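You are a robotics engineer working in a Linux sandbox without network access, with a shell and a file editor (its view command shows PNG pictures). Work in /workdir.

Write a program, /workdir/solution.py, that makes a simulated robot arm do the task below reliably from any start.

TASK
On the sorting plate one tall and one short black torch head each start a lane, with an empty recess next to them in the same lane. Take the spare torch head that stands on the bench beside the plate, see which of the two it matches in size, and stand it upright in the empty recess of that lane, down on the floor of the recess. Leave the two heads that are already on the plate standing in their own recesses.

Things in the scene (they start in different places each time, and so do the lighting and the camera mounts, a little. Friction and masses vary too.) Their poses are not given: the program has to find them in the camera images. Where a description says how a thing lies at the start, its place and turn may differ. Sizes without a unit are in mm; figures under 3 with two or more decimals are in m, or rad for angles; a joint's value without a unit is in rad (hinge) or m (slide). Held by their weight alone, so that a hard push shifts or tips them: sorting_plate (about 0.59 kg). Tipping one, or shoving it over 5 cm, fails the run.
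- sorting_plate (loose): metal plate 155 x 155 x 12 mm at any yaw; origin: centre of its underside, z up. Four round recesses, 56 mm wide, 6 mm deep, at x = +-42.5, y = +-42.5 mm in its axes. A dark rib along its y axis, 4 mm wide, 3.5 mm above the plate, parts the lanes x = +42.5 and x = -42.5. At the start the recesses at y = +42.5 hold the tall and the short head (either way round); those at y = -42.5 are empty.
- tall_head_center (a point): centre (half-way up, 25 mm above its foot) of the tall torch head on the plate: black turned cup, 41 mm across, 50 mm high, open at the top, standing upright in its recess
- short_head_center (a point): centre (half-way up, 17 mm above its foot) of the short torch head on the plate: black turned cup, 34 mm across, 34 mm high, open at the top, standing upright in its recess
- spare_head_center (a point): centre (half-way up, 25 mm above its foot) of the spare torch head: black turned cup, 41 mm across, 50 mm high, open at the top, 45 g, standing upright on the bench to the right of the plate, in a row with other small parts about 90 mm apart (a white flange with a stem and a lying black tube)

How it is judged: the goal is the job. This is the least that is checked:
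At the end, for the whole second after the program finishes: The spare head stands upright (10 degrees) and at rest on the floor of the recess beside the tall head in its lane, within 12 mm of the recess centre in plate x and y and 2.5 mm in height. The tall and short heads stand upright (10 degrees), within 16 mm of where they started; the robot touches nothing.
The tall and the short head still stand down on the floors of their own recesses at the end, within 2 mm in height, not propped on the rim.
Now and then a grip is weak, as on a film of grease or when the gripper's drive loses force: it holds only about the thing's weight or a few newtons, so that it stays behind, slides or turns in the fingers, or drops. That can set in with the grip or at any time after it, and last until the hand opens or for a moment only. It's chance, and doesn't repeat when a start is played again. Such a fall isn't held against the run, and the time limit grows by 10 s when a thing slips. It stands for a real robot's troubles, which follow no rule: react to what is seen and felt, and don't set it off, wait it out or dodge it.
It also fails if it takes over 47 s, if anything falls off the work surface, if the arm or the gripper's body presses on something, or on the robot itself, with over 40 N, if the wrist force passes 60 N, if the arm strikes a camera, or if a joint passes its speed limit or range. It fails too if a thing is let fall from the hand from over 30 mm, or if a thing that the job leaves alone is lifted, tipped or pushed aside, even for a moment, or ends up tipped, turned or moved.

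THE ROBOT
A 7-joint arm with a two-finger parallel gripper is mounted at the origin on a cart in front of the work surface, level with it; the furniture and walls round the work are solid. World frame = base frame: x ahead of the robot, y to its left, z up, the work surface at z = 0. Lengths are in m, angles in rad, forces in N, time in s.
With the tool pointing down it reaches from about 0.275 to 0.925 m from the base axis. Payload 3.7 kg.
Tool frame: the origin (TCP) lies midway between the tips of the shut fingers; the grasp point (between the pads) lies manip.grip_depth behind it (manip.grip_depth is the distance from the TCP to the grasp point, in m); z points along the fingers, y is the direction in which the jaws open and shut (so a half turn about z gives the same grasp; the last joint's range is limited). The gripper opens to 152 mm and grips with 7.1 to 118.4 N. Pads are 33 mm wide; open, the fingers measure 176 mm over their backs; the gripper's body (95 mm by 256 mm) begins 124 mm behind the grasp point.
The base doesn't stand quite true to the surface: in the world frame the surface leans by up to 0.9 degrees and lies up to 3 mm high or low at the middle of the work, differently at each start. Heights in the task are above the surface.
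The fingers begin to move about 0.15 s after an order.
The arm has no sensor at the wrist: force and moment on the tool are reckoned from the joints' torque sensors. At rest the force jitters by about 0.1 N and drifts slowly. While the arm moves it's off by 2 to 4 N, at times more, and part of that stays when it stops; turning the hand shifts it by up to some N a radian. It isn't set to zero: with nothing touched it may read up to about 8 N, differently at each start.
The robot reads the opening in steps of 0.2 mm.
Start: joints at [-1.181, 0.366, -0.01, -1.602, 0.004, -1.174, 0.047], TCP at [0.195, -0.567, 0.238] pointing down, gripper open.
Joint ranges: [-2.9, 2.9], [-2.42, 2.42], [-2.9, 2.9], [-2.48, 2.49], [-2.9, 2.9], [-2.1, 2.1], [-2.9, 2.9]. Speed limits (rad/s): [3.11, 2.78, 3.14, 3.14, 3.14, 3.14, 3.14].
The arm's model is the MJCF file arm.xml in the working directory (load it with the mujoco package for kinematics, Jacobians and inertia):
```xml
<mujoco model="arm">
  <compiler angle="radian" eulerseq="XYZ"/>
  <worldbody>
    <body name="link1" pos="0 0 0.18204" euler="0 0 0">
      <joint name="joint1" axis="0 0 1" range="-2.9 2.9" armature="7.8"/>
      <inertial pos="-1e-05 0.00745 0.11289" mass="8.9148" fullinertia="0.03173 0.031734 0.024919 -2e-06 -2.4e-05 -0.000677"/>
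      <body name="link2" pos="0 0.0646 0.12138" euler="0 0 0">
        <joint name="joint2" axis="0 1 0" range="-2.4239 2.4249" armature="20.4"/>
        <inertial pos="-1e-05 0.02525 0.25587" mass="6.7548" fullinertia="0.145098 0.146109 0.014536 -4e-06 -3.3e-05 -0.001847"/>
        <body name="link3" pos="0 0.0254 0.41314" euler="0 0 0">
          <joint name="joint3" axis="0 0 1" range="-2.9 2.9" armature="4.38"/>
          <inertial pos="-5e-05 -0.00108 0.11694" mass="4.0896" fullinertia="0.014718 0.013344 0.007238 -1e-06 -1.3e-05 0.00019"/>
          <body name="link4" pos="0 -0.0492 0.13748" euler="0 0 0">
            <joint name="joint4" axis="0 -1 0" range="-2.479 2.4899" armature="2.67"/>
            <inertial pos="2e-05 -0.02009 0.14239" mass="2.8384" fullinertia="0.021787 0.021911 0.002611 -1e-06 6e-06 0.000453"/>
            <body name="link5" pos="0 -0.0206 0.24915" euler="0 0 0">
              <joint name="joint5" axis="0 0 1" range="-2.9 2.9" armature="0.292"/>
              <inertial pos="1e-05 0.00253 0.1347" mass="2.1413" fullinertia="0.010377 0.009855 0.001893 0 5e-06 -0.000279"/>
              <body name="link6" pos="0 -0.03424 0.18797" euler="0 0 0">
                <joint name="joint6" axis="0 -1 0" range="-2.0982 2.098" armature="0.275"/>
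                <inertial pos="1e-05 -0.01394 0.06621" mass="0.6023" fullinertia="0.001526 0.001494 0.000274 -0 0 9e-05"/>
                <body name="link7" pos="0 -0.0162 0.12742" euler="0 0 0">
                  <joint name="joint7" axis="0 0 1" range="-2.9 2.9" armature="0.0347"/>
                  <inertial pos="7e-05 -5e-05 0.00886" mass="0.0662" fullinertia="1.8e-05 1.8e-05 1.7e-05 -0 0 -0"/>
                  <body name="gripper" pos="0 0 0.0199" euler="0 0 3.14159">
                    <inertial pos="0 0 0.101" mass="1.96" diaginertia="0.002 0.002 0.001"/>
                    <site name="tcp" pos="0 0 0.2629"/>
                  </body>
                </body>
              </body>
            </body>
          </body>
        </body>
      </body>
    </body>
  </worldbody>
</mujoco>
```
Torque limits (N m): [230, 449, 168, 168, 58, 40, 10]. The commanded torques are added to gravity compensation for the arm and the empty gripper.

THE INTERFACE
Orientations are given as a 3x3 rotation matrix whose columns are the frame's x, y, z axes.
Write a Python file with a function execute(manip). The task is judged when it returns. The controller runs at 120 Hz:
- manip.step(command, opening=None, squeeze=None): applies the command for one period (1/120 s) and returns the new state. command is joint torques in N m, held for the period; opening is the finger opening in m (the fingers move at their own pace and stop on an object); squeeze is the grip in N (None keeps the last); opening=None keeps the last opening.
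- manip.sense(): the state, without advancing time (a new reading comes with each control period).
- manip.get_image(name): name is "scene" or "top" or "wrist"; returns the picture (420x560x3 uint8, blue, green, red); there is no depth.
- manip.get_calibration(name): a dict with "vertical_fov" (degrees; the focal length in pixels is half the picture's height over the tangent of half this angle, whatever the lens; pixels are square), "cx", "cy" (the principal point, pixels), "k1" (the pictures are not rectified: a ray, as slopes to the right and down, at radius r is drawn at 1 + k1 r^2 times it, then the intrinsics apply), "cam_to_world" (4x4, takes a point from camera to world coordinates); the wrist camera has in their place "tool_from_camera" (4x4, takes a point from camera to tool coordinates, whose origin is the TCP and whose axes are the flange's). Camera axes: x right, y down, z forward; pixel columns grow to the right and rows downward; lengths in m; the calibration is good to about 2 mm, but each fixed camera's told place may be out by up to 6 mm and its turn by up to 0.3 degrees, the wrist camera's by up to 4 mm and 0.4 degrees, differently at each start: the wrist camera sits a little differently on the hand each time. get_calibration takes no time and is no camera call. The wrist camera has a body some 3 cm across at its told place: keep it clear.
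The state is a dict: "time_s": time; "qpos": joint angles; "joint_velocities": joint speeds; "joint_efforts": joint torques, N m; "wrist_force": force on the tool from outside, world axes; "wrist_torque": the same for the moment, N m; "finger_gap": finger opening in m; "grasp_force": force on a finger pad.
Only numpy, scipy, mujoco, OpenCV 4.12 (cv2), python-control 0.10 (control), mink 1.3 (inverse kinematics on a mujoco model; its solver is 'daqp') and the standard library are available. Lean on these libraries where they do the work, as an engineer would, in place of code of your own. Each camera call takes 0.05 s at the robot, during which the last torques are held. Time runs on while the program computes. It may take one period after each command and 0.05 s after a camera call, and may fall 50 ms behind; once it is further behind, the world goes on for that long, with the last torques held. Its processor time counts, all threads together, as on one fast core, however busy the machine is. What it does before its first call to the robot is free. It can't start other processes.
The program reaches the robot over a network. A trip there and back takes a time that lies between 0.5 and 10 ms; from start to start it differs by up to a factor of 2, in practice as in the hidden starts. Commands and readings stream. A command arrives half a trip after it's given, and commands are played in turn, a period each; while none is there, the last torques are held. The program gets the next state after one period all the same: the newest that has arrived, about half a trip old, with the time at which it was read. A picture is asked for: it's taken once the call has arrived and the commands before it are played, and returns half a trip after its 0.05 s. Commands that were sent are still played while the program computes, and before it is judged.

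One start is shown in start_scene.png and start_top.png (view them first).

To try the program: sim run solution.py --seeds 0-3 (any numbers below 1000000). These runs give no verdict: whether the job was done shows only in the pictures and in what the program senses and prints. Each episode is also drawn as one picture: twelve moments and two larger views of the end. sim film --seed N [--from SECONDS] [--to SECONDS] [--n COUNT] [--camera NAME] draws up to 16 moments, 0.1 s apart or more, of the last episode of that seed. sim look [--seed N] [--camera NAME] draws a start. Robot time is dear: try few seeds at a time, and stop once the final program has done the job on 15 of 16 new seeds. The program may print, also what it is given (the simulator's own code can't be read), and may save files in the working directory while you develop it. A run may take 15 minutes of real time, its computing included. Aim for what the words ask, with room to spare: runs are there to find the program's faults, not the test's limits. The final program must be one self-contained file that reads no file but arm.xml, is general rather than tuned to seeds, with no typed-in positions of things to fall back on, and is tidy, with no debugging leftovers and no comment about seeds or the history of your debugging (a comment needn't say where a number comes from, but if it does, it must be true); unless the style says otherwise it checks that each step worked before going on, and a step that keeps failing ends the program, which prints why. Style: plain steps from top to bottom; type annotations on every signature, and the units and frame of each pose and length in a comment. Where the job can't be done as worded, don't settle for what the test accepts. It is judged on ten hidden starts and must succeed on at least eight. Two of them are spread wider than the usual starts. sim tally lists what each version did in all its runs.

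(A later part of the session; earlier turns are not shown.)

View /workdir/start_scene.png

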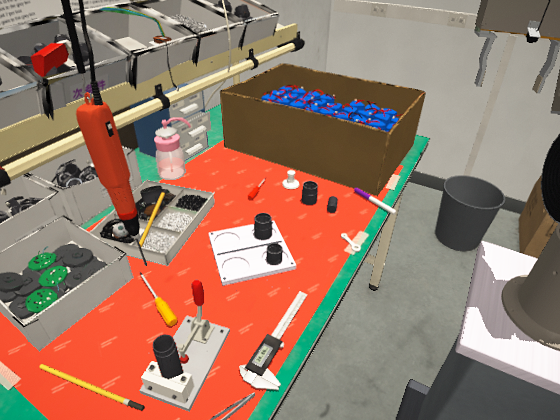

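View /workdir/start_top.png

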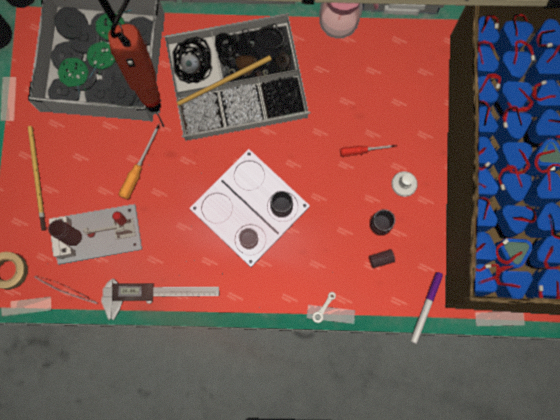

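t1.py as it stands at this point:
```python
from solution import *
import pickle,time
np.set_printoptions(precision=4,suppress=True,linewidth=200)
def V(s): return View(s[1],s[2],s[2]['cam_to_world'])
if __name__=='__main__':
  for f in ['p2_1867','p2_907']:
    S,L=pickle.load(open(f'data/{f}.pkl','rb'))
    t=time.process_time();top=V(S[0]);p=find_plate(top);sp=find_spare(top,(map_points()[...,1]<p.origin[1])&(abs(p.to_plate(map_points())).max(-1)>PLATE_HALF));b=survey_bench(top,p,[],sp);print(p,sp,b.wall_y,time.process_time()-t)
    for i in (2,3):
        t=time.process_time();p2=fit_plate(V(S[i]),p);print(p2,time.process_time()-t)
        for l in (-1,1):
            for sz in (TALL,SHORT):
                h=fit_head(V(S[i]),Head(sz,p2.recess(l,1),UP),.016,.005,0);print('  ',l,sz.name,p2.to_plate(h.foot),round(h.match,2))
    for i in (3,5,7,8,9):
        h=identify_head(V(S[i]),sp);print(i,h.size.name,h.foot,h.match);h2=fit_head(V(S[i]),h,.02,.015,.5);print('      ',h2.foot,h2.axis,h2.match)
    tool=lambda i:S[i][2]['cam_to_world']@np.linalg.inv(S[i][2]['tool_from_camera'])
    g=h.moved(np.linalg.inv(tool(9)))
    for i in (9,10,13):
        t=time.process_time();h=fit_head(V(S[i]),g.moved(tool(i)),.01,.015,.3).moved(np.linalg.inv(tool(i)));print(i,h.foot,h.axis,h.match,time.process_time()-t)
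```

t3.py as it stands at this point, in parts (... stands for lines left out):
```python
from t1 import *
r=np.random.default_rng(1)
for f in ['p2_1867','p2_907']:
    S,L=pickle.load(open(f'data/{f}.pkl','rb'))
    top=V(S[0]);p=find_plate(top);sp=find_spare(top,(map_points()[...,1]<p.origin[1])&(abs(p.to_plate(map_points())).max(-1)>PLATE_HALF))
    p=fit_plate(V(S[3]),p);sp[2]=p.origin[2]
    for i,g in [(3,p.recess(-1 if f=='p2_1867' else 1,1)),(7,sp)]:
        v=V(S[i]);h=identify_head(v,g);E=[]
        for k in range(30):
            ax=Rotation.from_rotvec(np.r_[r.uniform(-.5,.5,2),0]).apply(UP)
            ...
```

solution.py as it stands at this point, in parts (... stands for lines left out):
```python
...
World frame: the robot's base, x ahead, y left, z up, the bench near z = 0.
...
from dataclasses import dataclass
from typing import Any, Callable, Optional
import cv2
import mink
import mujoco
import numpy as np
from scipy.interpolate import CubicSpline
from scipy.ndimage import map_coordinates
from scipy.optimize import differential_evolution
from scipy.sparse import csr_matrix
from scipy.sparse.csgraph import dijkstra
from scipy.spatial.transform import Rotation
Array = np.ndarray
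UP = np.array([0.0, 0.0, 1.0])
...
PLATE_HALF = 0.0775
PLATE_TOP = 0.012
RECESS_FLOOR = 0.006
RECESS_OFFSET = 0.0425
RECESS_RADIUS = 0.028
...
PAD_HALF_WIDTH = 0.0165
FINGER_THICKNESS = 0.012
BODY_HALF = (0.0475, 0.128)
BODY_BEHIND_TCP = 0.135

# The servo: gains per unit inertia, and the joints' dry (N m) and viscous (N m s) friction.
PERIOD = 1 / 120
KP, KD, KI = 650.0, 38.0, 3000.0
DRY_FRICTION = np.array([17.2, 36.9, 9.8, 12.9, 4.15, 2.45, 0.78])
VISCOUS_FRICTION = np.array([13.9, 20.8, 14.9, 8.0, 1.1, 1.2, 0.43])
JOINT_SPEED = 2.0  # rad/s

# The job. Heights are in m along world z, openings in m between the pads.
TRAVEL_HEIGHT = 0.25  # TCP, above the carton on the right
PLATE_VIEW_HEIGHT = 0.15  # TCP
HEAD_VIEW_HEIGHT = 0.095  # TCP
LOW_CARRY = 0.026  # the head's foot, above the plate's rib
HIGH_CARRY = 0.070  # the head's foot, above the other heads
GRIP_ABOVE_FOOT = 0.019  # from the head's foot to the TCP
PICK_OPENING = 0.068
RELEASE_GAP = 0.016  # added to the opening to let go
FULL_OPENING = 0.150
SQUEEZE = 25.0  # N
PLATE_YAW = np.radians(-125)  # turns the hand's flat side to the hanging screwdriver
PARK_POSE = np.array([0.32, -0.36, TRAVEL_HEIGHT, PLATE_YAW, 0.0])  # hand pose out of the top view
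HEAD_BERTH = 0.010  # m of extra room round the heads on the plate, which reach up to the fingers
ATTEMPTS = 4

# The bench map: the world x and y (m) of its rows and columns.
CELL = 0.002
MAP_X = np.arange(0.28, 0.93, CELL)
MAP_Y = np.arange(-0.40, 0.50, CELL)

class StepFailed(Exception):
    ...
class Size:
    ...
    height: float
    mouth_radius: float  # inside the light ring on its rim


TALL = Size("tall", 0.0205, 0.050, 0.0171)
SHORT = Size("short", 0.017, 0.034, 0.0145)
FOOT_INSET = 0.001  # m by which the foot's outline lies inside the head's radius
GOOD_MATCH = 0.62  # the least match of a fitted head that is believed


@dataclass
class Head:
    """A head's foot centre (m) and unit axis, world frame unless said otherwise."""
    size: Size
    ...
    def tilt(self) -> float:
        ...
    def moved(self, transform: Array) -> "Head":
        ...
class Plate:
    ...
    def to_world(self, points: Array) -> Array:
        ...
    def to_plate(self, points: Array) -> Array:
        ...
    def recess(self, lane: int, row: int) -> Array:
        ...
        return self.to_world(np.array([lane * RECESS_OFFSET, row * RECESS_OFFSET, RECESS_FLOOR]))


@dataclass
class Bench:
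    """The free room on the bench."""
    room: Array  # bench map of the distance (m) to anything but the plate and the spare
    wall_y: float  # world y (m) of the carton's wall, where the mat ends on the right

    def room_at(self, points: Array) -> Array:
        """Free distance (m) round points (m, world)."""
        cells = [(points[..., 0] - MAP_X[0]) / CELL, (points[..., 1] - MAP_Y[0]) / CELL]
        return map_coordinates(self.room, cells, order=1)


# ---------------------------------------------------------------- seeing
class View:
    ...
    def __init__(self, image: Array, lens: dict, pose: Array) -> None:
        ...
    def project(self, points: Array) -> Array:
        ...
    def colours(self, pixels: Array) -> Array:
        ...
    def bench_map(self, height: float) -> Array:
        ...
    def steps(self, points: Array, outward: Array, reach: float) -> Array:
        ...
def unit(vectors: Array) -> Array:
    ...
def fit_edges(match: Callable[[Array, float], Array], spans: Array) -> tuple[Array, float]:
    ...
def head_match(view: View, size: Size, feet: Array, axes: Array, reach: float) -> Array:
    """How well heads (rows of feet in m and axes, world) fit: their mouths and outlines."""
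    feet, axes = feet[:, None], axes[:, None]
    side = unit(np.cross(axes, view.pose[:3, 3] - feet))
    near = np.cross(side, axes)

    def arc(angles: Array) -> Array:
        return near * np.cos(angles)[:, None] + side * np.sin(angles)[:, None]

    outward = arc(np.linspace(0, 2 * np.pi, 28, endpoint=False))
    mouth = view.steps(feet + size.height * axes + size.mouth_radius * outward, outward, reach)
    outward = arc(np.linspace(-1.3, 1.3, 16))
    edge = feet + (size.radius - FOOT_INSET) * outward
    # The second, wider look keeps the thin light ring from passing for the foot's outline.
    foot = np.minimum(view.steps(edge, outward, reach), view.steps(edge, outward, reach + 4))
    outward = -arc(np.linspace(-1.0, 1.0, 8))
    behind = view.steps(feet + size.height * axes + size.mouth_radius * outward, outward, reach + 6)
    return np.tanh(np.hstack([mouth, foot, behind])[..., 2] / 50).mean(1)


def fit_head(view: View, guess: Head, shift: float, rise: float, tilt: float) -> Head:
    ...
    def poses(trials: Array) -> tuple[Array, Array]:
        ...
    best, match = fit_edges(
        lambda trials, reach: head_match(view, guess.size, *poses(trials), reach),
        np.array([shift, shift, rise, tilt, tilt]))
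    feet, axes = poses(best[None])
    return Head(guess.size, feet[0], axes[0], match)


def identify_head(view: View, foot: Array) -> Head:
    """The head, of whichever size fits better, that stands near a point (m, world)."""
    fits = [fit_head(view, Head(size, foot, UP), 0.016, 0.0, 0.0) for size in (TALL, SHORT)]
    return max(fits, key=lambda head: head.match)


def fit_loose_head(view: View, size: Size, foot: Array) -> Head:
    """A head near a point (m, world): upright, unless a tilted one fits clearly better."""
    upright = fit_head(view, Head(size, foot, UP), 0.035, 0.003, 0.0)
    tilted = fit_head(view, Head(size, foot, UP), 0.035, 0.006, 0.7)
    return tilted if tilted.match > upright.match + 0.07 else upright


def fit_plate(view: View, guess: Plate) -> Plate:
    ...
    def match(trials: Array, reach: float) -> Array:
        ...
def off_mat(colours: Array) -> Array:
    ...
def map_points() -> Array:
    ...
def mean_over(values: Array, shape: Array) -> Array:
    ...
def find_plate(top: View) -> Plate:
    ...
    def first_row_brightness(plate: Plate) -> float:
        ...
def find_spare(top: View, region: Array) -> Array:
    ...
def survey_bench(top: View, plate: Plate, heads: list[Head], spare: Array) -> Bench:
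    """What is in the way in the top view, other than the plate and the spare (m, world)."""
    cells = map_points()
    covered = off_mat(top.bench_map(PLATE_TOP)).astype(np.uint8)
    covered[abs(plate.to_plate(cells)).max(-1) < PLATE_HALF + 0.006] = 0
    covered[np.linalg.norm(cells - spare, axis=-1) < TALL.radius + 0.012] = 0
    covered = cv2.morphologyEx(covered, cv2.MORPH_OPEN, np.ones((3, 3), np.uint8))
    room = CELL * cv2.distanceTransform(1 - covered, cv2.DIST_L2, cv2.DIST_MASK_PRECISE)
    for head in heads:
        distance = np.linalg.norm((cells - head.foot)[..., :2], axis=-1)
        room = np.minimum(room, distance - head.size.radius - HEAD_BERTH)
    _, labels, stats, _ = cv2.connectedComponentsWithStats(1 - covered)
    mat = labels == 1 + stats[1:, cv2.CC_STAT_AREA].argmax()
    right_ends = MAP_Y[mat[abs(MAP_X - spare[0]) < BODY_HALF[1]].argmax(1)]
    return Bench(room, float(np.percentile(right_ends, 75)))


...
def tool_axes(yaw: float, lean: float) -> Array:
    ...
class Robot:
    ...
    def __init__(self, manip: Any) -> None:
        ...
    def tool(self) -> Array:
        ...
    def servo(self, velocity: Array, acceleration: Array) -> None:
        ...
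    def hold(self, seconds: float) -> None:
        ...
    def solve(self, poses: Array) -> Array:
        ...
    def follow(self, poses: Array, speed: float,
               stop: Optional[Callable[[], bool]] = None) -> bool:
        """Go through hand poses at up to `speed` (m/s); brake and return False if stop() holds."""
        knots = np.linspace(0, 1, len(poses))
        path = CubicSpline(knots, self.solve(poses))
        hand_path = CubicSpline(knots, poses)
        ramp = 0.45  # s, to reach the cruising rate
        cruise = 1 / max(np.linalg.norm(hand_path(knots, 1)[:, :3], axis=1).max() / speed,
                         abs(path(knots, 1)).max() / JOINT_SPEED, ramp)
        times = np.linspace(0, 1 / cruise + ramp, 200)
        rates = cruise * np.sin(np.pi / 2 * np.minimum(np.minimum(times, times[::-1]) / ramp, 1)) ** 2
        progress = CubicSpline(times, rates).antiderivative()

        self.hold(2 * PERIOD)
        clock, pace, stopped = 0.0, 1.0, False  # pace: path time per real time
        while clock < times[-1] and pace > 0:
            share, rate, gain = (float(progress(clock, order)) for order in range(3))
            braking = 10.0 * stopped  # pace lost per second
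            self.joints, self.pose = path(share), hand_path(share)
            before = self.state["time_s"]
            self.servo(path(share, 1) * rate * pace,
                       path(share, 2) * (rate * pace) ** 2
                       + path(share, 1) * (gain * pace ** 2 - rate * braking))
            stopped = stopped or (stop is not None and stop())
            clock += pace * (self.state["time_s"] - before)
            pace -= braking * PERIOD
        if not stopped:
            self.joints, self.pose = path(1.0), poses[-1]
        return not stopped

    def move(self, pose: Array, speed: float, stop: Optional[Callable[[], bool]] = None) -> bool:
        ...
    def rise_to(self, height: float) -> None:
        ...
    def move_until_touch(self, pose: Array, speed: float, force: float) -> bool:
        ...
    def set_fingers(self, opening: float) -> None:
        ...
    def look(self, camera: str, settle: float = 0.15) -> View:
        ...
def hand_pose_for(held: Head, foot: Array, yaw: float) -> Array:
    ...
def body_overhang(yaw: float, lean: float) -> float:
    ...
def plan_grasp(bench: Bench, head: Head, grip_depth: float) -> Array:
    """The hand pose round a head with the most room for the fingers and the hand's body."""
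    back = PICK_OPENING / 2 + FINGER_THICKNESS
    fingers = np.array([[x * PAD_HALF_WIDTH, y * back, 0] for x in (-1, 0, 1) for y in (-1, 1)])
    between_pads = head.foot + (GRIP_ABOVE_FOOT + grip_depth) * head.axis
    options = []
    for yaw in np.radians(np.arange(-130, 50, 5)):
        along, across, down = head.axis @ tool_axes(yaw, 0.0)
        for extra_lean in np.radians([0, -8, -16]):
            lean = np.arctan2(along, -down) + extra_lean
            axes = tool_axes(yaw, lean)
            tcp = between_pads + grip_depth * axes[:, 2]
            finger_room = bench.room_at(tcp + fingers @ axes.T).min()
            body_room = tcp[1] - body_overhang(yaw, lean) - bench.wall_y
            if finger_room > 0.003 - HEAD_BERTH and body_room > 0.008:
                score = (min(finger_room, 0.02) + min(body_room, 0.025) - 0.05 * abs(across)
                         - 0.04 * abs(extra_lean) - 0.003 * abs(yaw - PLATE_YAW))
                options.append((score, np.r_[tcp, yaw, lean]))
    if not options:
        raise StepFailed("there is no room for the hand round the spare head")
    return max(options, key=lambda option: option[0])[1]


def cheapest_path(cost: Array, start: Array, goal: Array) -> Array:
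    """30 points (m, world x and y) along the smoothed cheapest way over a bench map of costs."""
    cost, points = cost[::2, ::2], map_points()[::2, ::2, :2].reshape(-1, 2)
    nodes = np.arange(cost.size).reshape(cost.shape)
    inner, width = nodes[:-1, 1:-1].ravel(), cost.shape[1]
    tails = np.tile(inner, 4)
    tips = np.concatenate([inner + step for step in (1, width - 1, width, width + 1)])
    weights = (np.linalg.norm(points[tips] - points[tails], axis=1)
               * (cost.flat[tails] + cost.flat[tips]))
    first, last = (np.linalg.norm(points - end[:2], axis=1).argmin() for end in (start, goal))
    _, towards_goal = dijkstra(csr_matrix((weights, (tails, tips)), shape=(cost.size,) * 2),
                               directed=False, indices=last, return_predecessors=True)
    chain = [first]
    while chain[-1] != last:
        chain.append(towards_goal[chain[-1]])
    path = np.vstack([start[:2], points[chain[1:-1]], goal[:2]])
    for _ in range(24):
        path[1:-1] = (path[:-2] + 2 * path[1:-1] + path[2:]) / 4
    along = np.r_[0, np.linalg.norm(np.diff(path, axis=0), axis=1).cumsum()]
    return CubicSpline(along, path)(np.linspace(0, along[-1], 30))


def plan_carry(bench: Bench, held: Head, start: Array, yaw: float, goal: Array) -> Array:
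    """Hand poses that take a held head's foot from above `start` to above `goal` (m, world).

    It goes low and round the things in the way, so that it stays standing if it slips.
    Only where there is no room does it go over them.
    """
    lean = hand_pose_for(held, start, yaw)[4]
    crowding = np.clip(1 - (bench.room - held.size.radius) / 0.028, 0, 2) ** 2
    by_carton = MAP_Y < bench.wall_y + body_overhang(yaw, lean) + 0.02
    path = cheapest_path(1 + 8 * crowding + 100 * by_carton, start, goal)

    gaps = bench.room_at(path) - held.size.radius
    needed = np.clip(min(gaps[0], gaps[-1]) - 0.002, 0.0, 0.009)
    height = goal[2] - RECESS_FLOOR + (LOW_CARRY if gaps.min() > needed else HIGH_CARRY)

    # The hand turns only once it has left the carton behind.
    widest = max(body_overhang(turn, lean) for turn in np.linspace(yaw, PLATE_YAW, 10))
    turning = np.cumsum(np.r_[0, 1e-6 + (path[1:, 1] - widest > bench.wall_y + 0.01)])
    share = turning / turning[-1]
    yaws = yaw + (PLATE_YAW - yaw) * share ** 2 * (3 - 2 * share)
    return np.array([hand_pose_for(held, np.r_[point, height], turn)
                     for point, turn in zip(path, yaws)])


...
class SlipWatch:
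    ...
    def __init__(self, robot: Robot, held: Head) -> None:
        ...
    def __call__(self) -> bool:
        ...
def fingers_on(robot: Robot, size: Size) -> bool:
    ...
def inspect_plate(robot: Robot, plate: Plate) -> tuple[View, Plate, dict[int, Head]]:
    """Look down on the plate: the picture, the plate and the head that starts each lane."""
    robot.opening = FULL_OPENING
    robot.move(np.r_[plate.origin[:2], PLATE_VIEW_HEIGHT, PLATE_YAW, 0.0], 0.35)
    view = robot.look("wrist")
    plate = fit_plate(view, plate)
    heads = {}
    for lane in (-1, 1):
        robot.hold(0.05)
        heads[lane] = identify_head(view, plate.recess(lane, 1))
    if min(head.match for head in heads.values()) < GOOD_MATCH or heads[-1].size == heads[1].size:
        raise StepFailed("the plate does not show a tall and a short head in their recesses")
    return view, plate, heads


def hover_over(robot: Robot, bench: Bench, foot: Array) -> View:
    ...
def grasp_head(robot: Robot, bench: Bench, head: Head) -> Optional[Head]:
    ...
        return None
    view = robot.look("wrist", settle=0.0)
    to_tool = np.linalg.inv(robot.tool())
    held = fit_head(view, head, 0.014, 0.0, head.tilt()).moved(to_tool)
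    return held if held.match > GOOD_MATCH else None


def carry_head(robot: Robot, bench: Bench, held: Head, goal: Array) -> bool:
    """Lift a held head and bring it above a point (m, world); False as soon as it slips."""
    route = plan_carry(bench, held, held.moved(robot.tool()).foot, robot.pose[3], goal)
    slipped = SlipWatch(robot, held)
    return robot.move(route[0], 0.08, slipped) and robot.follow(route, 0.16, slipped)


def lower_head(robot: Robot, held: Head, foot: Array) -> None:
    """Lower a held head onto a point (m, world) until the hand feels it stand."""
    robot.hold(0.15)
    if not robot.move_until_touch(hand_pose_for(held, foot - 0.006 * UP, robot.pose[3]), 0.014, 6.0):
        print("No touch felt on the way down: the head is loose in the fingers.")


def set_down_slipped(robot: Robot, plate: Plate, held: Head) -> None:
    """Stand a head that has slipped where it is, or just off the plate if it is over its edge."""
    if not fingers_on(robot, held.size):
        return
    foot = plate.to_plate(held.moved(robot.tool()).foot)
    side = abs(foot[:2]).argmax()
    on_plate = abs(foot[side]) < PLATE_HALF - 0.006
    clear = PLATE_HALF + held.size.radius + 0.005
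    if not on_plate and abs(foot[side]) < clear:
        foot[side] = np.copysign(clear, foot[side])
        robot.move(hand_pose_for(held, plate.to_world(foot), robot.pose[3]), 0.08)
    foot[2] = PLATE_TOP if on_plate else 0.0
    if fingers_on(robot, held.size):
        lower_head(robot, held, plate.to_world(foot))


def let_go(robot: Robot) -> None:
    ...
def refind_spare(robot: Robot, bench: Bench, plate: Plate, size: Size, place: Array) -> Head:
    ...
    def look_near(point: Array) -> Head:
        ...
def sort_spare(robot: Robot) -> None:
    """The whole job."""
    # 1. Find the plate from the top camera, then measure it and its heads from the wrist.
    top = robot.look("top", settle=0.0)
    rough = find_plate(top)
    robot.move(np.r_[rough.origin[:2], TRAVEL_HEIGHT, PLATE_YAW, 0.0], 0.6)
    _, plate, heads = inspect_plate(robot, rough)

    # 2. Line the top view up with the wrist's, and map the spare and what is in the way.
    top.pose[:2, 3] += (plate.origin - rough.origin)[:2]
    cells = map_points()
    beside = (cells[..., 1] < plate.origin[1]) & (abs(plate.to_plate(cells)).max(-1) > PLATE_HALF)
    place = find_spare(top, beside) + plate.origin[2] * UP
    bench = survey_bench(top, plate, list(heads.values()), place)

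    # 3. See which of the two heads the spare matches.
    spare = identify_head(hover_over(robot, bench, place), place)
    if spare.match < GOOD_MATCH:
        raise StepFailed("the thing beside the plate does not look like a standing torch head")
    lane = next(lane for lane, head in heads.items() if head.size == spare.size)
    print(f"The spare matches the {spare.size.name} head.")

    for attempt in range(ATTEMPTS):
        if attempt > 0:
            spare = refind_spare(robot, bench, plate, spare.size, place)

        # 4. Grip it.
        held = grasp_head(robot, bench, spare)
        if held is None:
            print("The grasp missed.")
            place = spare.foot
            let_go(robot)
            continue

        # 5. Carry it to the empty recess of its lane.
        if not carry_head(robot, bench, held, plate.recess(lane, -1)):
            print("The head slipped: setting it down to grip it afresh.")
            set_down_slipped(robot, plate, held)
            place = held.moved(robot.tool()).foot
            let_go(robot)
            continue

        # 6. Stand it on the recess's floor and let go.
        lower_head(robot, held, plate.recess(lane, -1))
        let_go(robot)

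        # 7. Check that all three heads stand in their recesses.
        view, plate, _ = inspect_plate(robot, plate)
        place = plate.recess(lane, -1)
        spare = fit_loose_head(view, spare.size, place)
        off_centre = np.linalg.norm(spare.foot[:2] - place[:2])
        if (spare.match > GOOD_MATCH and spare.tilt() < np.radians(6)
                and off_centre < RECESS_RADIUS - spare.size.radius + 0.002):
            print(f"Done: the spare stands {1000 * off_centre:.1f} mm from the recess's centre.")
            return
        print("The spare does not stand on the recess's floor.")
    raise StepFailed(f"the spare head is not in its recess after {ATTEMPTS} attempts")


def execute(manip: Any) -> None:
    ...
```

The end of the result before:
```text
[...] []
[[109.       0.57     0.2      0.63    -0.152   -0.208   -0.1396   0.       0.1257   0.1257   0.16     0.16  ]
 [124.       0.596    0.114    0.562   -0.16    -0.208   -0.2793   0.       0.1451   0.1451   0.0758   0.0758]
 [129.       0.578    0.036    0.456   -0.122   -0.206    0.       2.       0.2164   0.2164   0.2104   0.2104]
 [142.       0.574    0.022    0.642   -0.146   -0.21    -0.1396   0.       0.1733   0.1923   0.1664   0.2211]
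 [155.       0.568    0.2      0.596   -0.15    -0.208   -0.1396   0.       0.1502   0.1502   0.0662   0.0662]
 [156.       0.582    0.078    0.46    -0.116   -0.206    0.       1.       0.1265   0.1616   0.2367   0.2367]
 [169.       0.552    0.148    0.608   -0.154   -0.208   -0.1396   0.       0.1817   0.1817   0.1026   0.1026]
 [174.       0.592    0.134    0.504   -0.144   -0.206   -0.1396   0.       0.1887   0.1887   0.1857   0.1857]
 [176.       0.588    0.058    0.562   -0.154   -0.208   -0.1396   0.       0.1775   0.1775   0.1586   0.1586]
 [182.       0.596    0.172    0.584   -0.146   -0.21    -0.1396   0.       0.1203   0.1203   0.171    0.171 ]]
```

```bash
cd /workdir; sed -i 's/np.radians(\[0, -8, -16\])/np.radians([0, -8, -16, -24])/' solution.py
cat > wrap.py <<'E'


# ---- dev wrapper
import pickle,time,os
_ex=execute;_fh=fit_head;_sv=Robot.servo;_lk=Robot.look;_lh=lower_head;_gh=grasp_head
LOG=[];SH=[];RB=[]
def fit_head(*a):
    h=_fh(*a);print('  fit',round(LOG[-1][0]['time_s'],1),h.size.name,h.foot,round(np.degrees(h.tilt()),1),round(h.match,2));return h
def _servo(s,v,a):
    _sv(s,v,a);LOG.append((s.state,s.joints.copy(),s.pose.copy()))
def _look(s,c,settle=.15):
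    v=_lk(s,c,settle);SH.append((c,v.image,dict(v.lens,cam_to_world=v.pose.copy()),s.state));return v
def lower_head(r,h,f):
    _lh(r,h,f);print('  lowered',round(r.state['time_s'],1),h.moved(r.tool()).foot-f,r.pose)
def grasp_head(r,b,h):
    o=_gh(r,b,h);print('  grasp',round(r.state['time_s'],1),r.pose,r.state['finger_gap'],o and o.foot);return o
Robot.servo=_servo;Robot.look=_look
def execute(manip):
    np.set_printoptions(precision=4,suppress=True,linewidth=200)
    try: _ex(manip)
    finally:
        n='data/r_%d.pkl'%(int(SH[0][1].sum())%100000);print(n);pickle.dump((SH,LOG),open(n,'wb'))
E
cat solution.py wrap.py > dev.py; sim run dev.py --seeds 124; sim run dev.py --seeds 100
```

```text
seed 124: ran (18.43 s, 1.4 s of it while the program computed)
  peaks (forces smoothed over 0.04 s; joint_speed as a share of its limit): {'wrist_N': 18.17, 'joint_speed': 0.64}
  printed:
      fit 3.4 tall [0.5514 0.0794 0.0057] 0.0 0.51
      fit 3.4 short [0.5537 0.0786 0.0057] 0.0 0.78
      fit 3.6 tall [0.552  0.1644 0.0057] 0.0 0.77
      fit 3.6 short [0.5553 0.1745 0.0057] 0.0 0.31
      fit 5.2 tall [ 0.5619 -0.1525 -0.0003] 0.0 0.87
      fit 5.2 short [ 0.5622 -0.1427 -0.0003] 0.0 0.35
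    The spare matches the tall head.
      fit 7.9 tall [ 0.5605 -0.152  -0.0003] 0.0 0.8
      grasp 8.0 [ 0.5616 -0.1557  0.0191 -1.6581 -0.2793] 0.039494 [-0.0086  0.0016  0.0181]
      lowered 13.9 [-0.0001  0.0003  0.0005] [ 0.6373  0.1597  0.0253 -2.1817 -0.2792]
      fit 16.5 tall [0.5519 0.0805 0.0058] 0.0 0.58
      fit 16.5 short [0.5538 0.0789 0.0058] 0.0 0.79
      fit 16.7 tall [0.5521 0.1645 0.0058] 0.0 0.8
      fit 16.7 short [0.5557 0.1741 0.0058] 0.0 0.36
      fit 16.7 tall [0.6367 0.1631 0.0063] 0.0 0.91
      fit 16.7 tall [0.6362 0.164  0.0026] 1.7 0.92
    Done: the spare stands 1.2 mm from the recess's centre.
    data/r_68826.pkl
seed 124 drawn, picture: /workdir/pics/film_4_124.png
1 run
seed 100: ran (17.49 s, 1.45 s of it while the program computed)
  peaks (forces smoothed over 0.04 s; joint_speed as a share of its limit): {'wrist_N': 31.85, 'joint_speed': 0.64}
  printed:
      fit 3.4 tall [0.6053 0.1058 0.0072] 0.0 0.67
      fit 3.4 short [0.6115 0.1101 0.0072] 0.0 0.75
      fit 3.6 tall [0.5295 0.0856 0.0072] 0.0 0.71
      fit 3.6 short [0.5327 0.0803 0.0072] 0.0 0.29
      fit 5.0 tall [ 0.5514 -0.0561  0.0012] 0.0 0.84
      fit 5.0 short [ 0.5579 -0.0476  0.0012] 0.0 0.38
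    The spare matches the tall head.
      fit 7.7 tall [ 0.5503 -0.0557  0.0012] 0.0 0.72
      grasp 7.8 [ 0.5514 -0.0561  0.0202 -2.1817  0.    ] 0.039494 [0.0004 0.0014 0.0193]
      lowered 12.9 [ 0.0001 -0.0002 -0.    ] [ 0.5095  0.1682  0.0258 -2.1817 -0.0006]
      fit 15.5 tall [0.6053 0.1062 0.0075] 0.0 0.69
      fit 15.5 short [0.6114 0.11   0.0075] 0.0 0.77
      fit 15.7 tall [0.53   0.0858 0.0075] 0.0 0.62
      fit 15.7 short [0.5247 0.0812 0.0075] 0.0 0.37
      fit 15.7 tall [0.5088 0.1683 0.0104] 0.0 0.8
      fit 15.7 tall [0.5085 0.1674 0.0129] 0.9 0.81
    Done: the spare stands 0.7 mm from the recess's centre.
    data/r_25493.pkl
seed 100 drawn, picture: /workdir/pics/film_5_100.png
1 run
```

```bash
cd /workdir; cat > plot.py <<'E'
import pickle,sys,numpy as np,cv2,mujoco
import matplotlib; matplotlib.use('Agg'); import matplotlib.pyplot as P
S,L=pickle.load(open(sys.argv[1],'rb'));m=mujoco.MjModel.from_xml_path('arm.xml');d=mujoco.MjData(m)
def fk(q): d.qpos[:]=q;mujoco.mj_kinematics(m,d);return d.site_xpos[0].copy()
t=np.array([l[0]['time_s'] for l in L]);f,a=P.subplots(5,figsize=(16,12))
a[0].plot(t,[l[0]['joint_velocities'] for l in L]);a[0].set_ylim(-.6,.6);a[1].plot(t,[fk(l[0]['qpos'])-fk(l[1]) for l in L]);a[2].plot(t,[l[0]['wrist_force'] for l in L]);a[3].plot(t,[(l[0]['finger_gap'],fk(l[0]['qpos'])[2]) for l in L]);a[4].plot(t,[l[0]['grasp_force'] for l in L])
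for x in a:x.grid()
P.tight_layout();P.savefig('m2.png')
W=[S[i][1] for i in (1,2,3,len(S)//2,-2,-1)];cv2.imwrite('m.png',np.vstack([np.hstack(W[:3]),np.hstack(W[3:])]))
E
python3 plot.py data/r_25493.pkl
```

View /workdir/m.png

View /workdir/m2.png

View /workdir/pics/film_4_124.png

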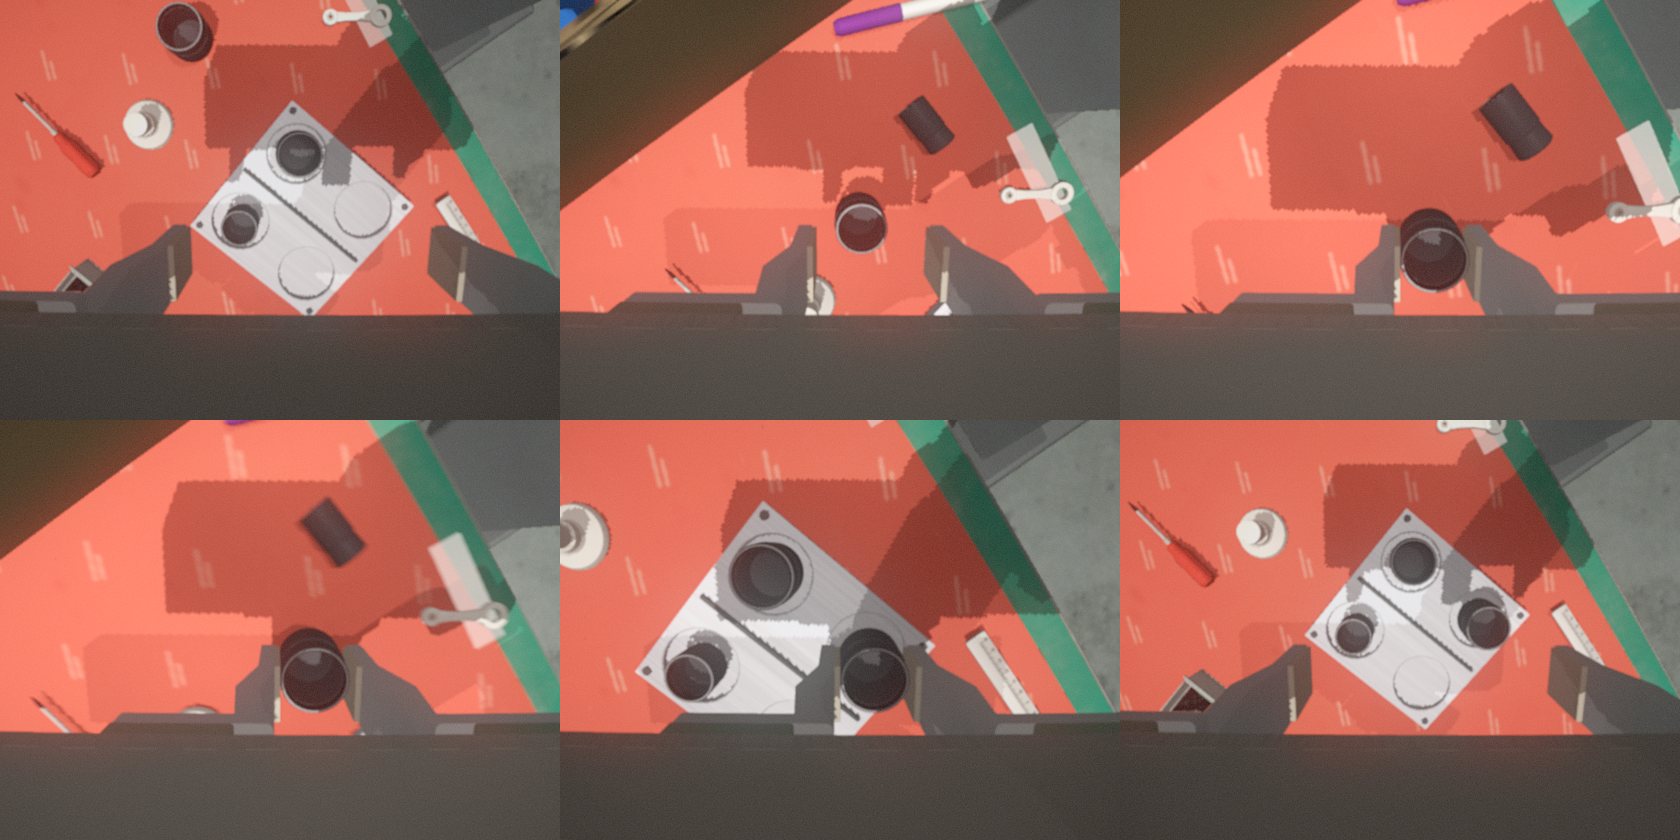

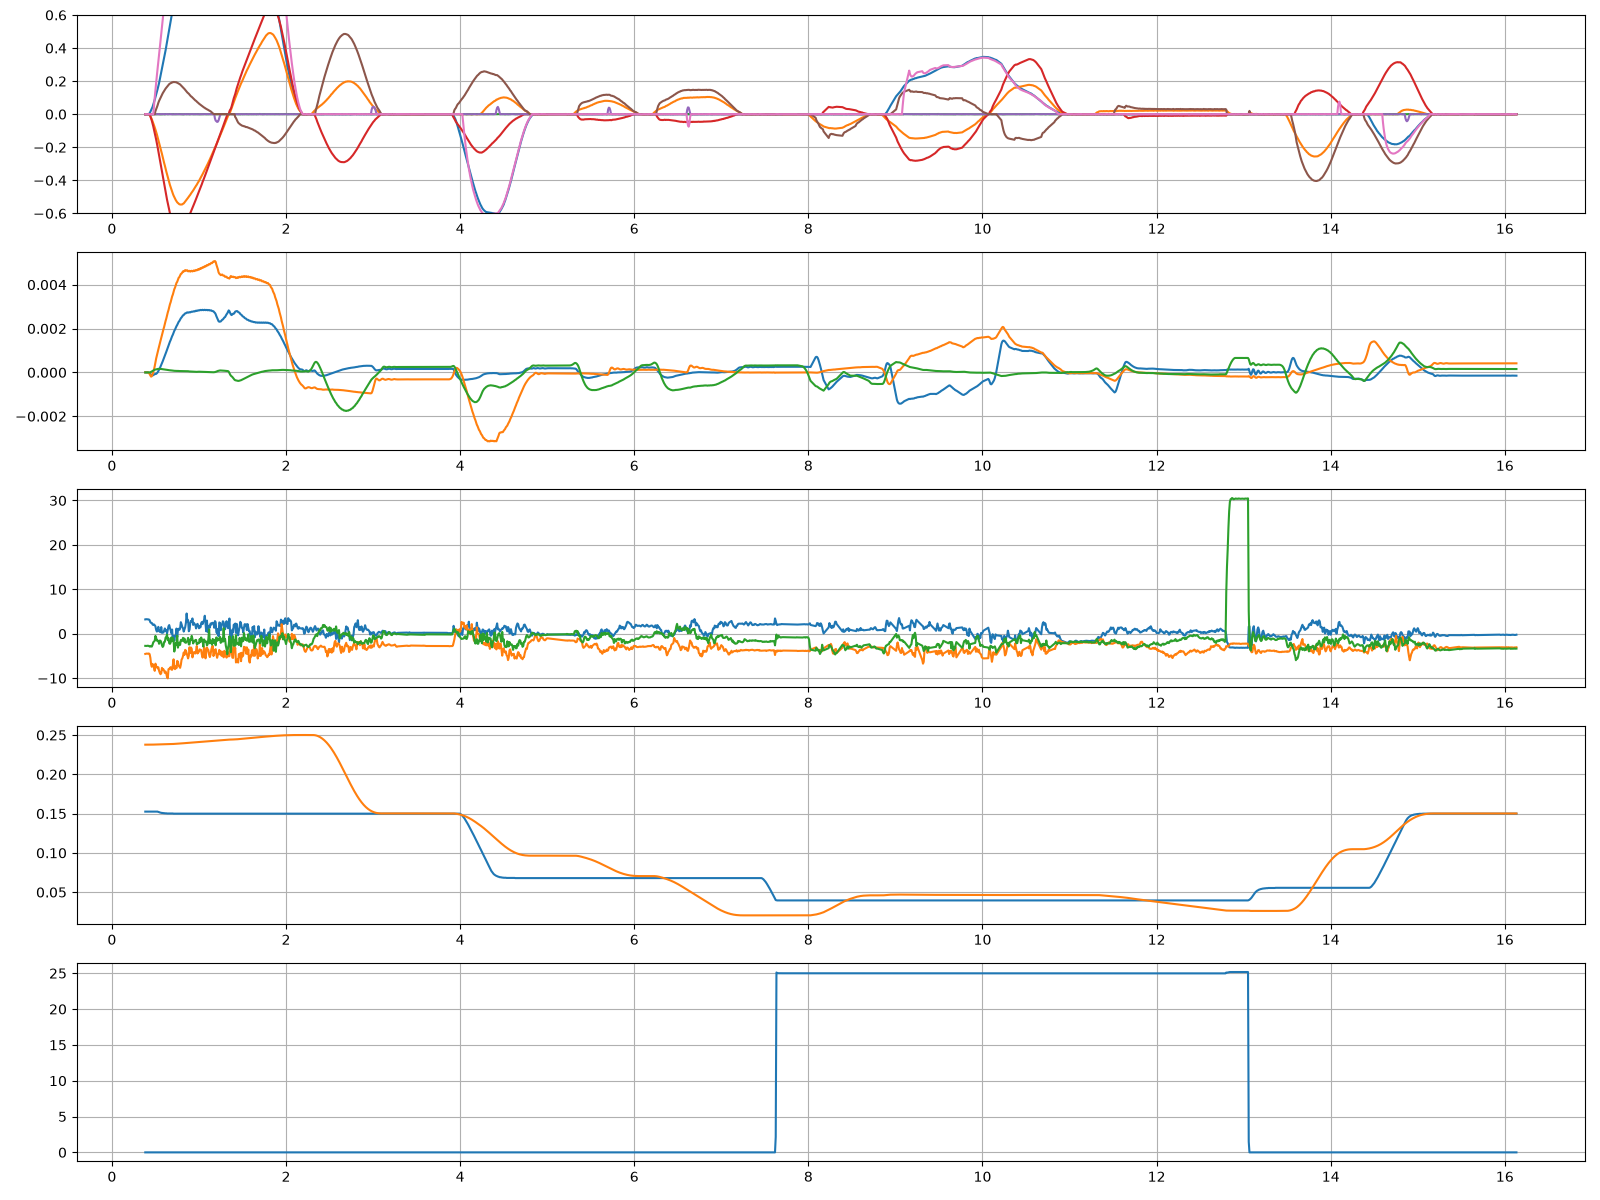

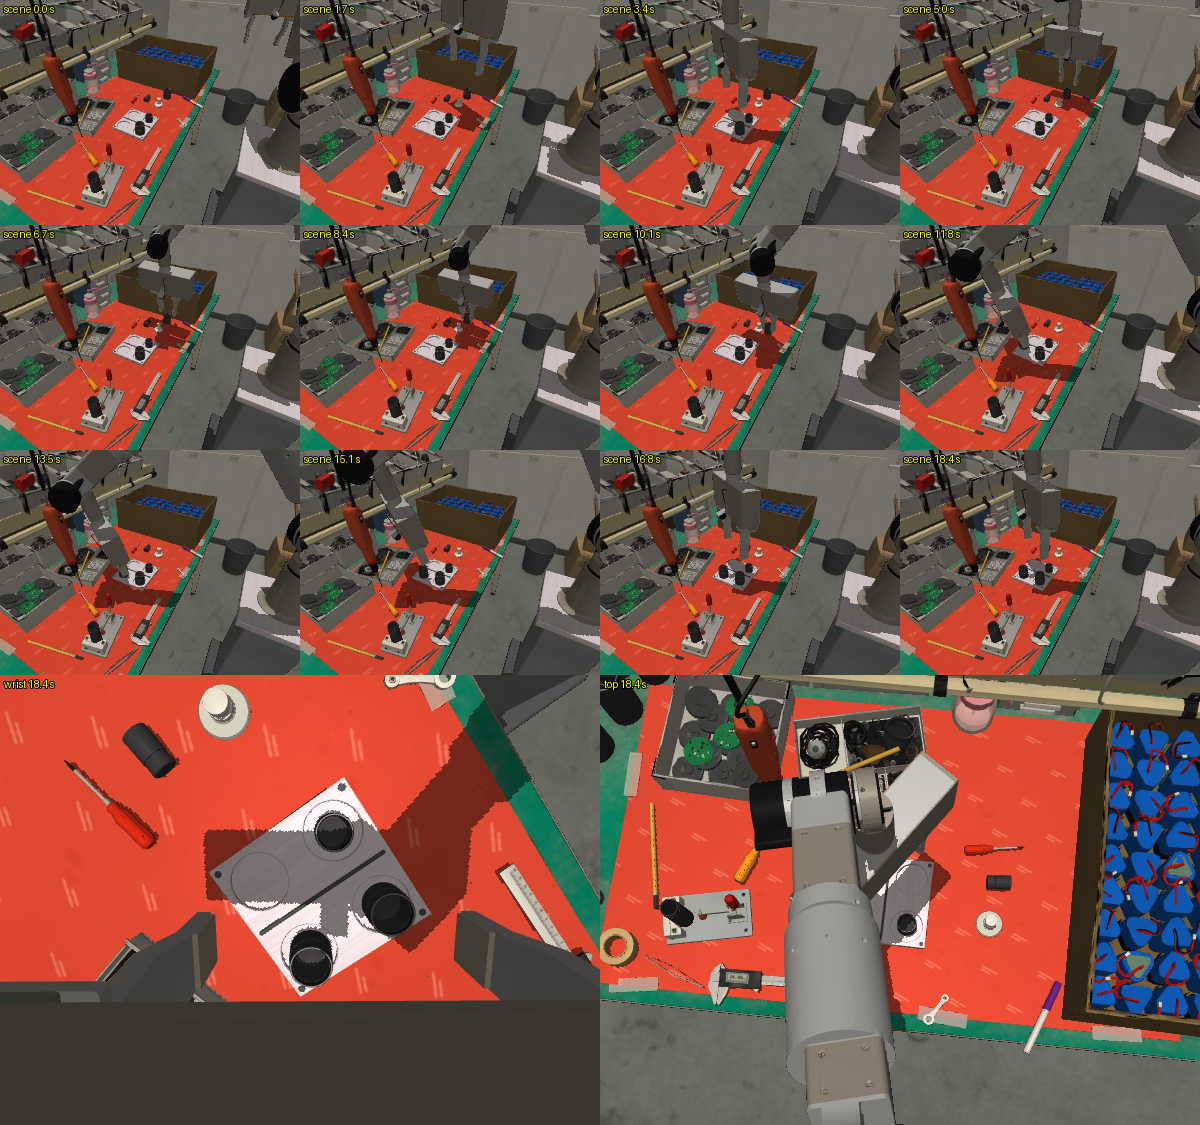

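```bash
cd /workdir; cat > ed.py <<'E'
s=open('solution.py').read()
def between(a,b,new):
    global s
    i=s.index(a);j=s.index(b,i);s=s[:i]+new+s[j:]
def rep(a,b):
    global s
    assert a in s,a
    s=s.replace(a,b)
def save(): open('solution.py','w').write(s)
E
python3 - <<'E'
from ed import *
rep("[..., 2] / 50)","[..., 2] / 35)")
rep("GOOD_MATCH = 0.62","GOOD_MATCH = 0.58")
between("def identify_head","def fit_loose_head",'''def fit_upright(view: View, size: Size, foot: Array) -> Head:
    """A head of a size that stands upright near a point (m, world)."""
    return fit_head(view, Head(size, foot, UP), 0.016, 0.0, 0.0)


''')
between("    heads = {}\n","        raise StepFailed(\"the plate does not",'''    robot.hold(0.05)
    either_way = [{lane: fit_upright(view, TALL, plate.recess(lane, 1)),
                   -lane: fit_upright(view, SHORT, plate.recess(-lane, 1))} for lane in (-1, 1)]
    heads = max(either_way, key=lambda pair: pair[-1].match + pair[1].match)
    if min(head.match for head in heads.values()) < GOOD_MATCH:
''')
rep("    spare = identify_head(hover_over(robot, bench, place), place)\n","""    view = hover_over(robot, bench, place)
    spare = max((fit_upright(view, size, place) for size in (TALL, SHORT)),
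                key=lambda head: head.match)
""")
rep("braking = 10.0 * stopped","braking = min(BRAKING / speed, 0.5 / PERIOD) * stopped")
rep("JOINT_SPEED = 2.0  # rad/s\n","JOINT_SPEED = 2.0  # rad/s\nBRAKING = 1.6  # m/s^2\n")
between("    robot.hold(0.15)\n    if not robot.move_until_touch(hand","def set_down_slipped",'''    above, below = (hand_pose_for(held, foot + rise * UP, robot.pose[3]) for rise in (0.008, -0.006))
    robot.hold(0.1)
    if not (robot.move_until_touch(above, 0.02, 7.0) or robot.move_until_touch(below, 0.01, 6.0)):
        print("No touch felt on the way down: the head is loose in the fingers.")


''')
rep("def plan_carry(bench: Bench, held: Head, start: Array, yaw: float, goal: Array) -> Array:","def plan_carry(bench: Bench, held: Head, start: Array, yaw: float,\n               goal: Array, goal_yaw: float) -> Array:")
rep("np.linspace(yaw, PLATE_YAW, 10)","np.linspace(yaw, goal_yaw, 10)");rep("(PLATE_YAW - yaw) * share","(goal_yaw - yaw) * share")
rep("height = goal[2] - RECESS_FLOOR + (","height = bench.z + (")
rep("where the mat ends on the right\n","where the mat ends on the right\n    z: float  # world z (m) of the surface\n")
rep("right_ends, 75)))","right_ends, 75)), float(plate.origin[2]))")
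rep("held: Head, goal: Array) -> bool:","held: Head, goal: Array, yaw: float) -> bool:")
rep("robot.pose[3], goal)","robot.pose[3], goal, yaw)")
rep("def cheapest_path",'''def open_spot(bench: Bench, plate: Plate, near: Array) -> Array:
    """A place on the mat (m, world) near a point, with room for an upright hand."""
    cells = map_points() + bench.z * UP
    room = np.minimum(bench.room, abs(plate.to_plate(cells)).max(-1) - PLATE_HALF)
    room = np.minimum(room, MAP_Y - bench.wall_y - BODY_HALF[0])
    score = np.minimum(room, 0.05) - 0.1 * np.linalg.norm(cells - near, axis=-1)
    return cells[np.unravel_index(score.argmax(), score.shape)]


def cheapest_path''')
between("        # 5. Carry it","        # 7. Check",'''        # 5. Carry it to the empty recess of its lane. A hand that leans away from the carton
        #    would there lean into the hanging screwdriver, so it first moves the head into the open.
        leaning = hand_pose_for(held, spare.foot, PLATE_YAW)[4] < -0.1
        if leaning:
            goal, yaw = open_spot(bench, plate, spare.foot), robot.pose[3]
        else:
            goal, yaw = plate.recess(lane, -1), PLATE_YAW
        arrived = carry_head(robot, bench, held, goal, yaw)

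        # 6. Stand it down and let go.
        if arrived:
            lower_head(robot, held, goal)
        else:
            print("The head slipped: setting it down to grip it afresh.")
            set_down_slipped(robot, plate, held)
        place = held.moved(robot.tool()).foot
        let_go(robot)
        if leaning or not arrived:
            continue

''')
rep("ATTEMPTS = 4","ATTEMPTS = 5")
rep("- 0.04 * abs(extra_lean)","- 0.08 * abs(extra_lean)")
save()
E
cat > t7.py <<'E'
from t1 import *
for f in ['r_25493','r_68826']:
    S,L=pickle.load(open(f'data/{f}.pkl','rb'));v=V(S[1]);p=fit_plate(v,find_plate(V(S[0])))
    for l in (-1,1):
        print([round(fit_upright(v,z,p.recess(l,1)).match,2) for z in (TALL,SHORT)],'empty',fit_loose_head(v,TALL,p.recess(l,-1)).match)
E
python3 t7.py;cat solution.py wrap.py > dev.py; sim run dev.py --seeds 155;  sim run dev.py --seeds 10-13
```

```text
[0.78, 0.87] empty 0.2399004101753235
[0.83, 0.33] empty 0.18983608484268188
[0.6, 0.86] empty 0.51164710521698
[0.86, 0.31] empty 0.37361007928848267
seed 155: ran (28.64 s, 1.73 s of it while the program computed)
  peaks (forces smoothed over 0.04 s; joint_speed as a share of its limit): {'wrist_N': 3.98, 'joint_speed': 0.64}
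  printed:
      fit 3.6 tall [0.5105 0.1993 0.0074] 0.0 0.95
      fit 3.6 short [0.5614 0.2668 0.0074] 0.0 0.93
      fit 3.6 tall [0.5605 0.257  0.0074] 0.0 0.57
      fit 3.6 short [0.5023 0.2053 0.0074] 0.0 0.38
      fit 5.6 tall [ 0.5936 -0.1437  0.0014] 0.0 0.97
      fit 5.6 short [ 0.584  -0.1325  0.0014] 0.0 0.37
    The spare matches the tall head.
      fit 8.3 tall [ 0.593  -0.1447  0.0014] 0.0 0.94
      grasp 8.3 [ 0.5936 -0.1453  0.0205 -1.5708 -0.1396] 0.040145 [-0.0029  0.0009  0.0191]
      lowered 12.8 [0.     0.0002 0.0002] [ 0.5989 -0.1022  0.021  -1.5708 -0.1391]
      fit 15.2 tall [ 0.5981 -0.1013  0.0034] 0.0 0.97
      fit 15.2 tall [ 0.5972 -0.101   0.0045] 1.3 0.97
      fit 17.9 tall [ 0.5974 -0.1021  0.0034] 0.0 0.93
      grasp 17.9 [ 0.5981 -0.1013  0.0224 -1.7453  0.    ] 0.040145 [0.0004 0.0008 0.0193]
    No touch felt on the way down: the head is loose in the fingers.
      lowered 24.1 [ 0.0001 -0.0003 -0.0055] [ 0.577   0.1482  0.0207 -2.1817 -0.0003]
      fit 26.7 tall [0.5104 0.1992 0.0076] 0.0 0.95
      fit 26.7 short [0.5612 0.2668 0.0076] 0.0 0.93
      fit 26.7 tall [0.5599 0.2563 0.0076] 0.0 0.58
      fit 26.7 short [0.5042 0.2064 0.0076] 0.0 0.42
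      fit 26.7 tall [0.5775 0.1512 0.0089] 0.0 0.97
      fit 26.7 tall [0.5834 0.1531 0.0042] 6.3 0.98
    Done: the spare stands 3.3 mm from the recess's centre.
    data/r_17001.pkl
seed 155 drawn, picture: /workdir/pics/film_6_155.png
1 run
seed 10: ran (27.9 s, 1.72 s of it while the program computed)
  peaks (forces smoothed over 0.04 s; joint_speed as a share of its limit): {'wrist_N': 7.11, 'joint_speed': 0.64}
  printed:
      fit 3.4 tall [0.6556 0.1321 0.0076] 0.0 0.87
      fit 3.4 short [0.6026 0.0658 0.0076] 0.0 0.96
      fit 3.4 tall [0.6006 0.0668 0.0076] 0.0 0.66
      fit 3.4 short [0.6652 0.1322 0.0076] 0.0 0.33
      fit 5.2 tall [ 0.5565 -0.1502  0.0016] 0.0 0.98
      fit 5.2 short [ 0.5436 -0.1464  0.0016] 0.0 0.23
    The spare matches the tall head.
      fit 8.0 tall [ 0.5582 -0.1508  0.0016] 0.0 0.96
      grasp 8.0 [ 0.5565 -0.1518  0.0207 -1.5708 -0.1396] 0.039928 [-0.0033 -0.0015  0.0191]
      lowered 12.6 [ 0.0001  0.0001 -0.0005] [ 0.6225 -0.1046  0.0205 -1.5708 -0.1393]
      fit 15.0 tall [ 0.6241 -0.1035  0.0037] 0.0 0.97
      fit 15.0 tall [ 0.6238 -0.103   0.0032] 0.5 0.97
      fit 17.7 tall [ 0.6259 -0.1042  0.0037] 0.0 0.95
      grasp 17.8 [ 0.6241 -0.1035  0.0227 -1.3963  0.    ] 0.039710999999999996 [ 0.0006 -0.0015  0.0194]
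      lowered 23.4 [ 0.0002 -0.      0.004 ] [ 0.5843  0.185   0.0311 -2.1817 -0.0003]
      fit 26.0 tall [0.6554 0.1321 0.0079] 0.0 0.89
      fit 26.0 short [0.6026 0.0658 0.0079] 0.0 0.97
      fit 26.0 tall [0.6008 0.0665 0.0079] 0.0 0.66
      fit 26.0 short [0.6576 0.1426 0.0079] 0.0 0.32
      fit 26.0 tall [0.5866 0.1839 0.0104] 0.0 0.9
      fit 26.0 tall [0.5869 0.184  0.0094] 0.6 0.9
    Done: the spare stands 1.3 mm from the recess's centre.
    data/r_3405.pkl
seed 11: ran (28.14 s, 1.68 s of it while the program computed)
  peaks (forces smoothed over 0.04 s; joint_speed as a share of its limit): {'wrist_N': 10.65, 'joint_speed': 0.64}
  printed:
      fit 3.4 tall [0.6291 0.055  0.0044] 0.0 0.59
      fit 3.4 short [0.551  0.0402 0.0044] 0.0 0.48
      fit 3.4 tall [0.5478 0.0395 0.0044] 0.0 0.91
      fit 3.4 short [0.6277 0.0557 0.0044] 0.0 0.97
      fit 5.0 tall [ 0.5689 -0.1539 -0.0016] 0.0 0.98
      fit 5.0 short [ 0.569  -0.143  -0.0016] 0.0 0.39
    The spare matches the tall head.
      fit 7.7 tall [ 0.5657 -0.1546 -0.0016] 0.0 0.95
      grasp 7.8 [ 0.5689 -0.1555  0.0176 -1.5708 -0.1396] 0.039710999999999996 [-0.0033  0.0035  0.0191]
    No touch felt on the way down: the head is loose in the fingers.
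      lowered 13.1 [ 0.      0.0003 -0.0056] [ 0.5715 -0.1006  0.0118 -1.5708 -0.1393]
      fit 15.5 tall [ 0.5683 -0.0996  0.0013] 0.0 0.98
      fit 15.5 tall [ 0.5685 -0.1003  0.002 ] 0.7 0.98
      fit 18.2 tall [ 0.5654 -0.0997  0.0013] 0.0 0.97
      grasp 18.3 [ 0.5683 -0.0996  0.0203 -1.7453  0.    ] 0.039928 [0.0005 0.0032 0.0193]
      lowered 23.6 [-0.     -0.0001  0.0015] [ 0.5336  0.123   0.0252 -2.1817 -0.0004]
      fit 26.2 tall [0.6297 0.0554 0.0048] 0.0 0.63
      fit 26.2 short [0.5487 0.0367 0.0048] 0.0 0.36
      fit 26.2 tall [0.5482 0.0393 0.0048] 0.0 0.89
      fit 26.2 short [0.6277 0.0556 0.0048] 0.0 0.96
      fit 26.2 tall [0.5309 0.1258 0.0037] 0.0 0.98
      fit 26.2 tall [0.5307 0.1254 0.0045] 0.5 0.99
    Done: the spare stands 1.1 mm from the recess's centre.
    data/r_35217.pkl
seed 12: ran (17.83 s, 1.49 s of it while the program computed)
  peaks (forces smoothed over 0.04 s; joint_speed as a share of its limit): {'wrist_N': 16.89, 'joint_speed': 0.64}
  printed:
      fit 3.5 tall [0.6369 0.1595 0.0116] 0.0 0.9
      fit 3.5 short [0.5992 0.0861 0.0116] 0.0 0.96
      fit 3.5 tall [0.5966 0.0857 0.0116] 0.0 0.64
      fit 3.5 short [0.6378 0.1702 0.0116] 0.0 0.33
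      fit 5.1 tall [ 0.5145 -0.0482  0.0056] 0.0 0.98
      fit 5.1 short [ 0.517  -0.0377  0.0056] 0.0 0.44
    The spare matches the tall head.
      fit 7.8 tall [ 0.5134 -0.0481  0.0056] 0.0 0.95
      grasp 7.8 [ 0.5145 -0.0482  0.0246 -2.1817  0.    ] 0.039277 [0.0003 0.0014 0.0193]
      lowered 13.3 [ 0.0001 -0.0002 -0.0014] [ 0.562   0.1973  0.0294 -2.1817 -0.0002]
      fit 15.9 tall [0.6367 0.1592 0.0122] 0.0 0.9
      fit 15.9 short [0.5991 0.0862 0.0122] 0.0 0.96
      fit 15.9 tall [0.5966 0.0854 0.0122] 0.0 0.64
      fit 15.9 short [0.6378 0.1695 0.0122] 0.0 0.34
      fit 15.9 tall [0.5612 0.196  0.0152] 0.0 0.91
      fit 15.9 tall [0.5624 0.1968 0.0123] 1.2 0.91
    Done: the spare stands 1.8 mm from the recess's centre.
    data/r_87501.pkl
seed 13: ran (17.42 s, 1.51 s of it while the program computed)
  peaks (forces smoothed over 0.04 s; joint_speed as a share of its limit): {'wrist_N': 9.29, 'joint_speed': 0.64}
  printed:
      fit 3.4 tall [0.6075 0.1435 0.0099] 0.0 0.83
      fit 3.4 short [0.6128 0.0631 0.0099] 0.0 0.88
      fit 3.4 tall [0.6142 0.0641 0.0099] 0.0 0.52
      fit 3.4 short [0.616  0.1557 0.0099] 0.0 0.33
      fit 5.0 tall [ 0.4835 -0.0852  0.0039] 0.0 0.91
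      fit 5.0 short [ 0.4879 -0.0764  0.0039] 0.0 0.43
    The spare matches the tall head.
      fit 7.7 tall [ 0.4802 -0.084   0.0039] 0.0 0.87
      grasp 7.8 [ 0.4835 -0.0852  0.0229 -1.9199  0.    ] 0.039928 [0.0002 0.0037 0.0193]
      lowered 12.8 [ 0.0001 -0.0002  0.0005] [ 0.5234  0.1378  0.0296 -2.1817 -0.0003]
      fit 15.5 tall [0.6072 0.1437 0.01  ] 0.0 0.83
      fit 15.5 short [0.6128 0.0631 0.01  ] 0.0 0.89
      fit 15.5 tall [0.6144 0.0637 0.01  ] 0.0 0.52
      fit 15.5 short [0.6165 0.1465 0.01  ] 0.0 0.34
      fit 15.5 tall [0.5205 0.1395 0.013 ] 0.0 0.9
      fit 15.5 tall [0.5197 0.1381 0.0157] 1.3 0.9
    Done: the spare stands 0.5 mm from the recess's centre.
    data/r_81764.pkl
seed 10 drawn, picture: /workdir/pics/film_10_10.png
seed 11 drawn, picture: /workdir/pics/film_10_11.png
seed 12 drawn, picture: /workdir/pics/film_10_12.png
seed 13 drawn, picture: /workdir/pics/film_10_13.png
4 run
```

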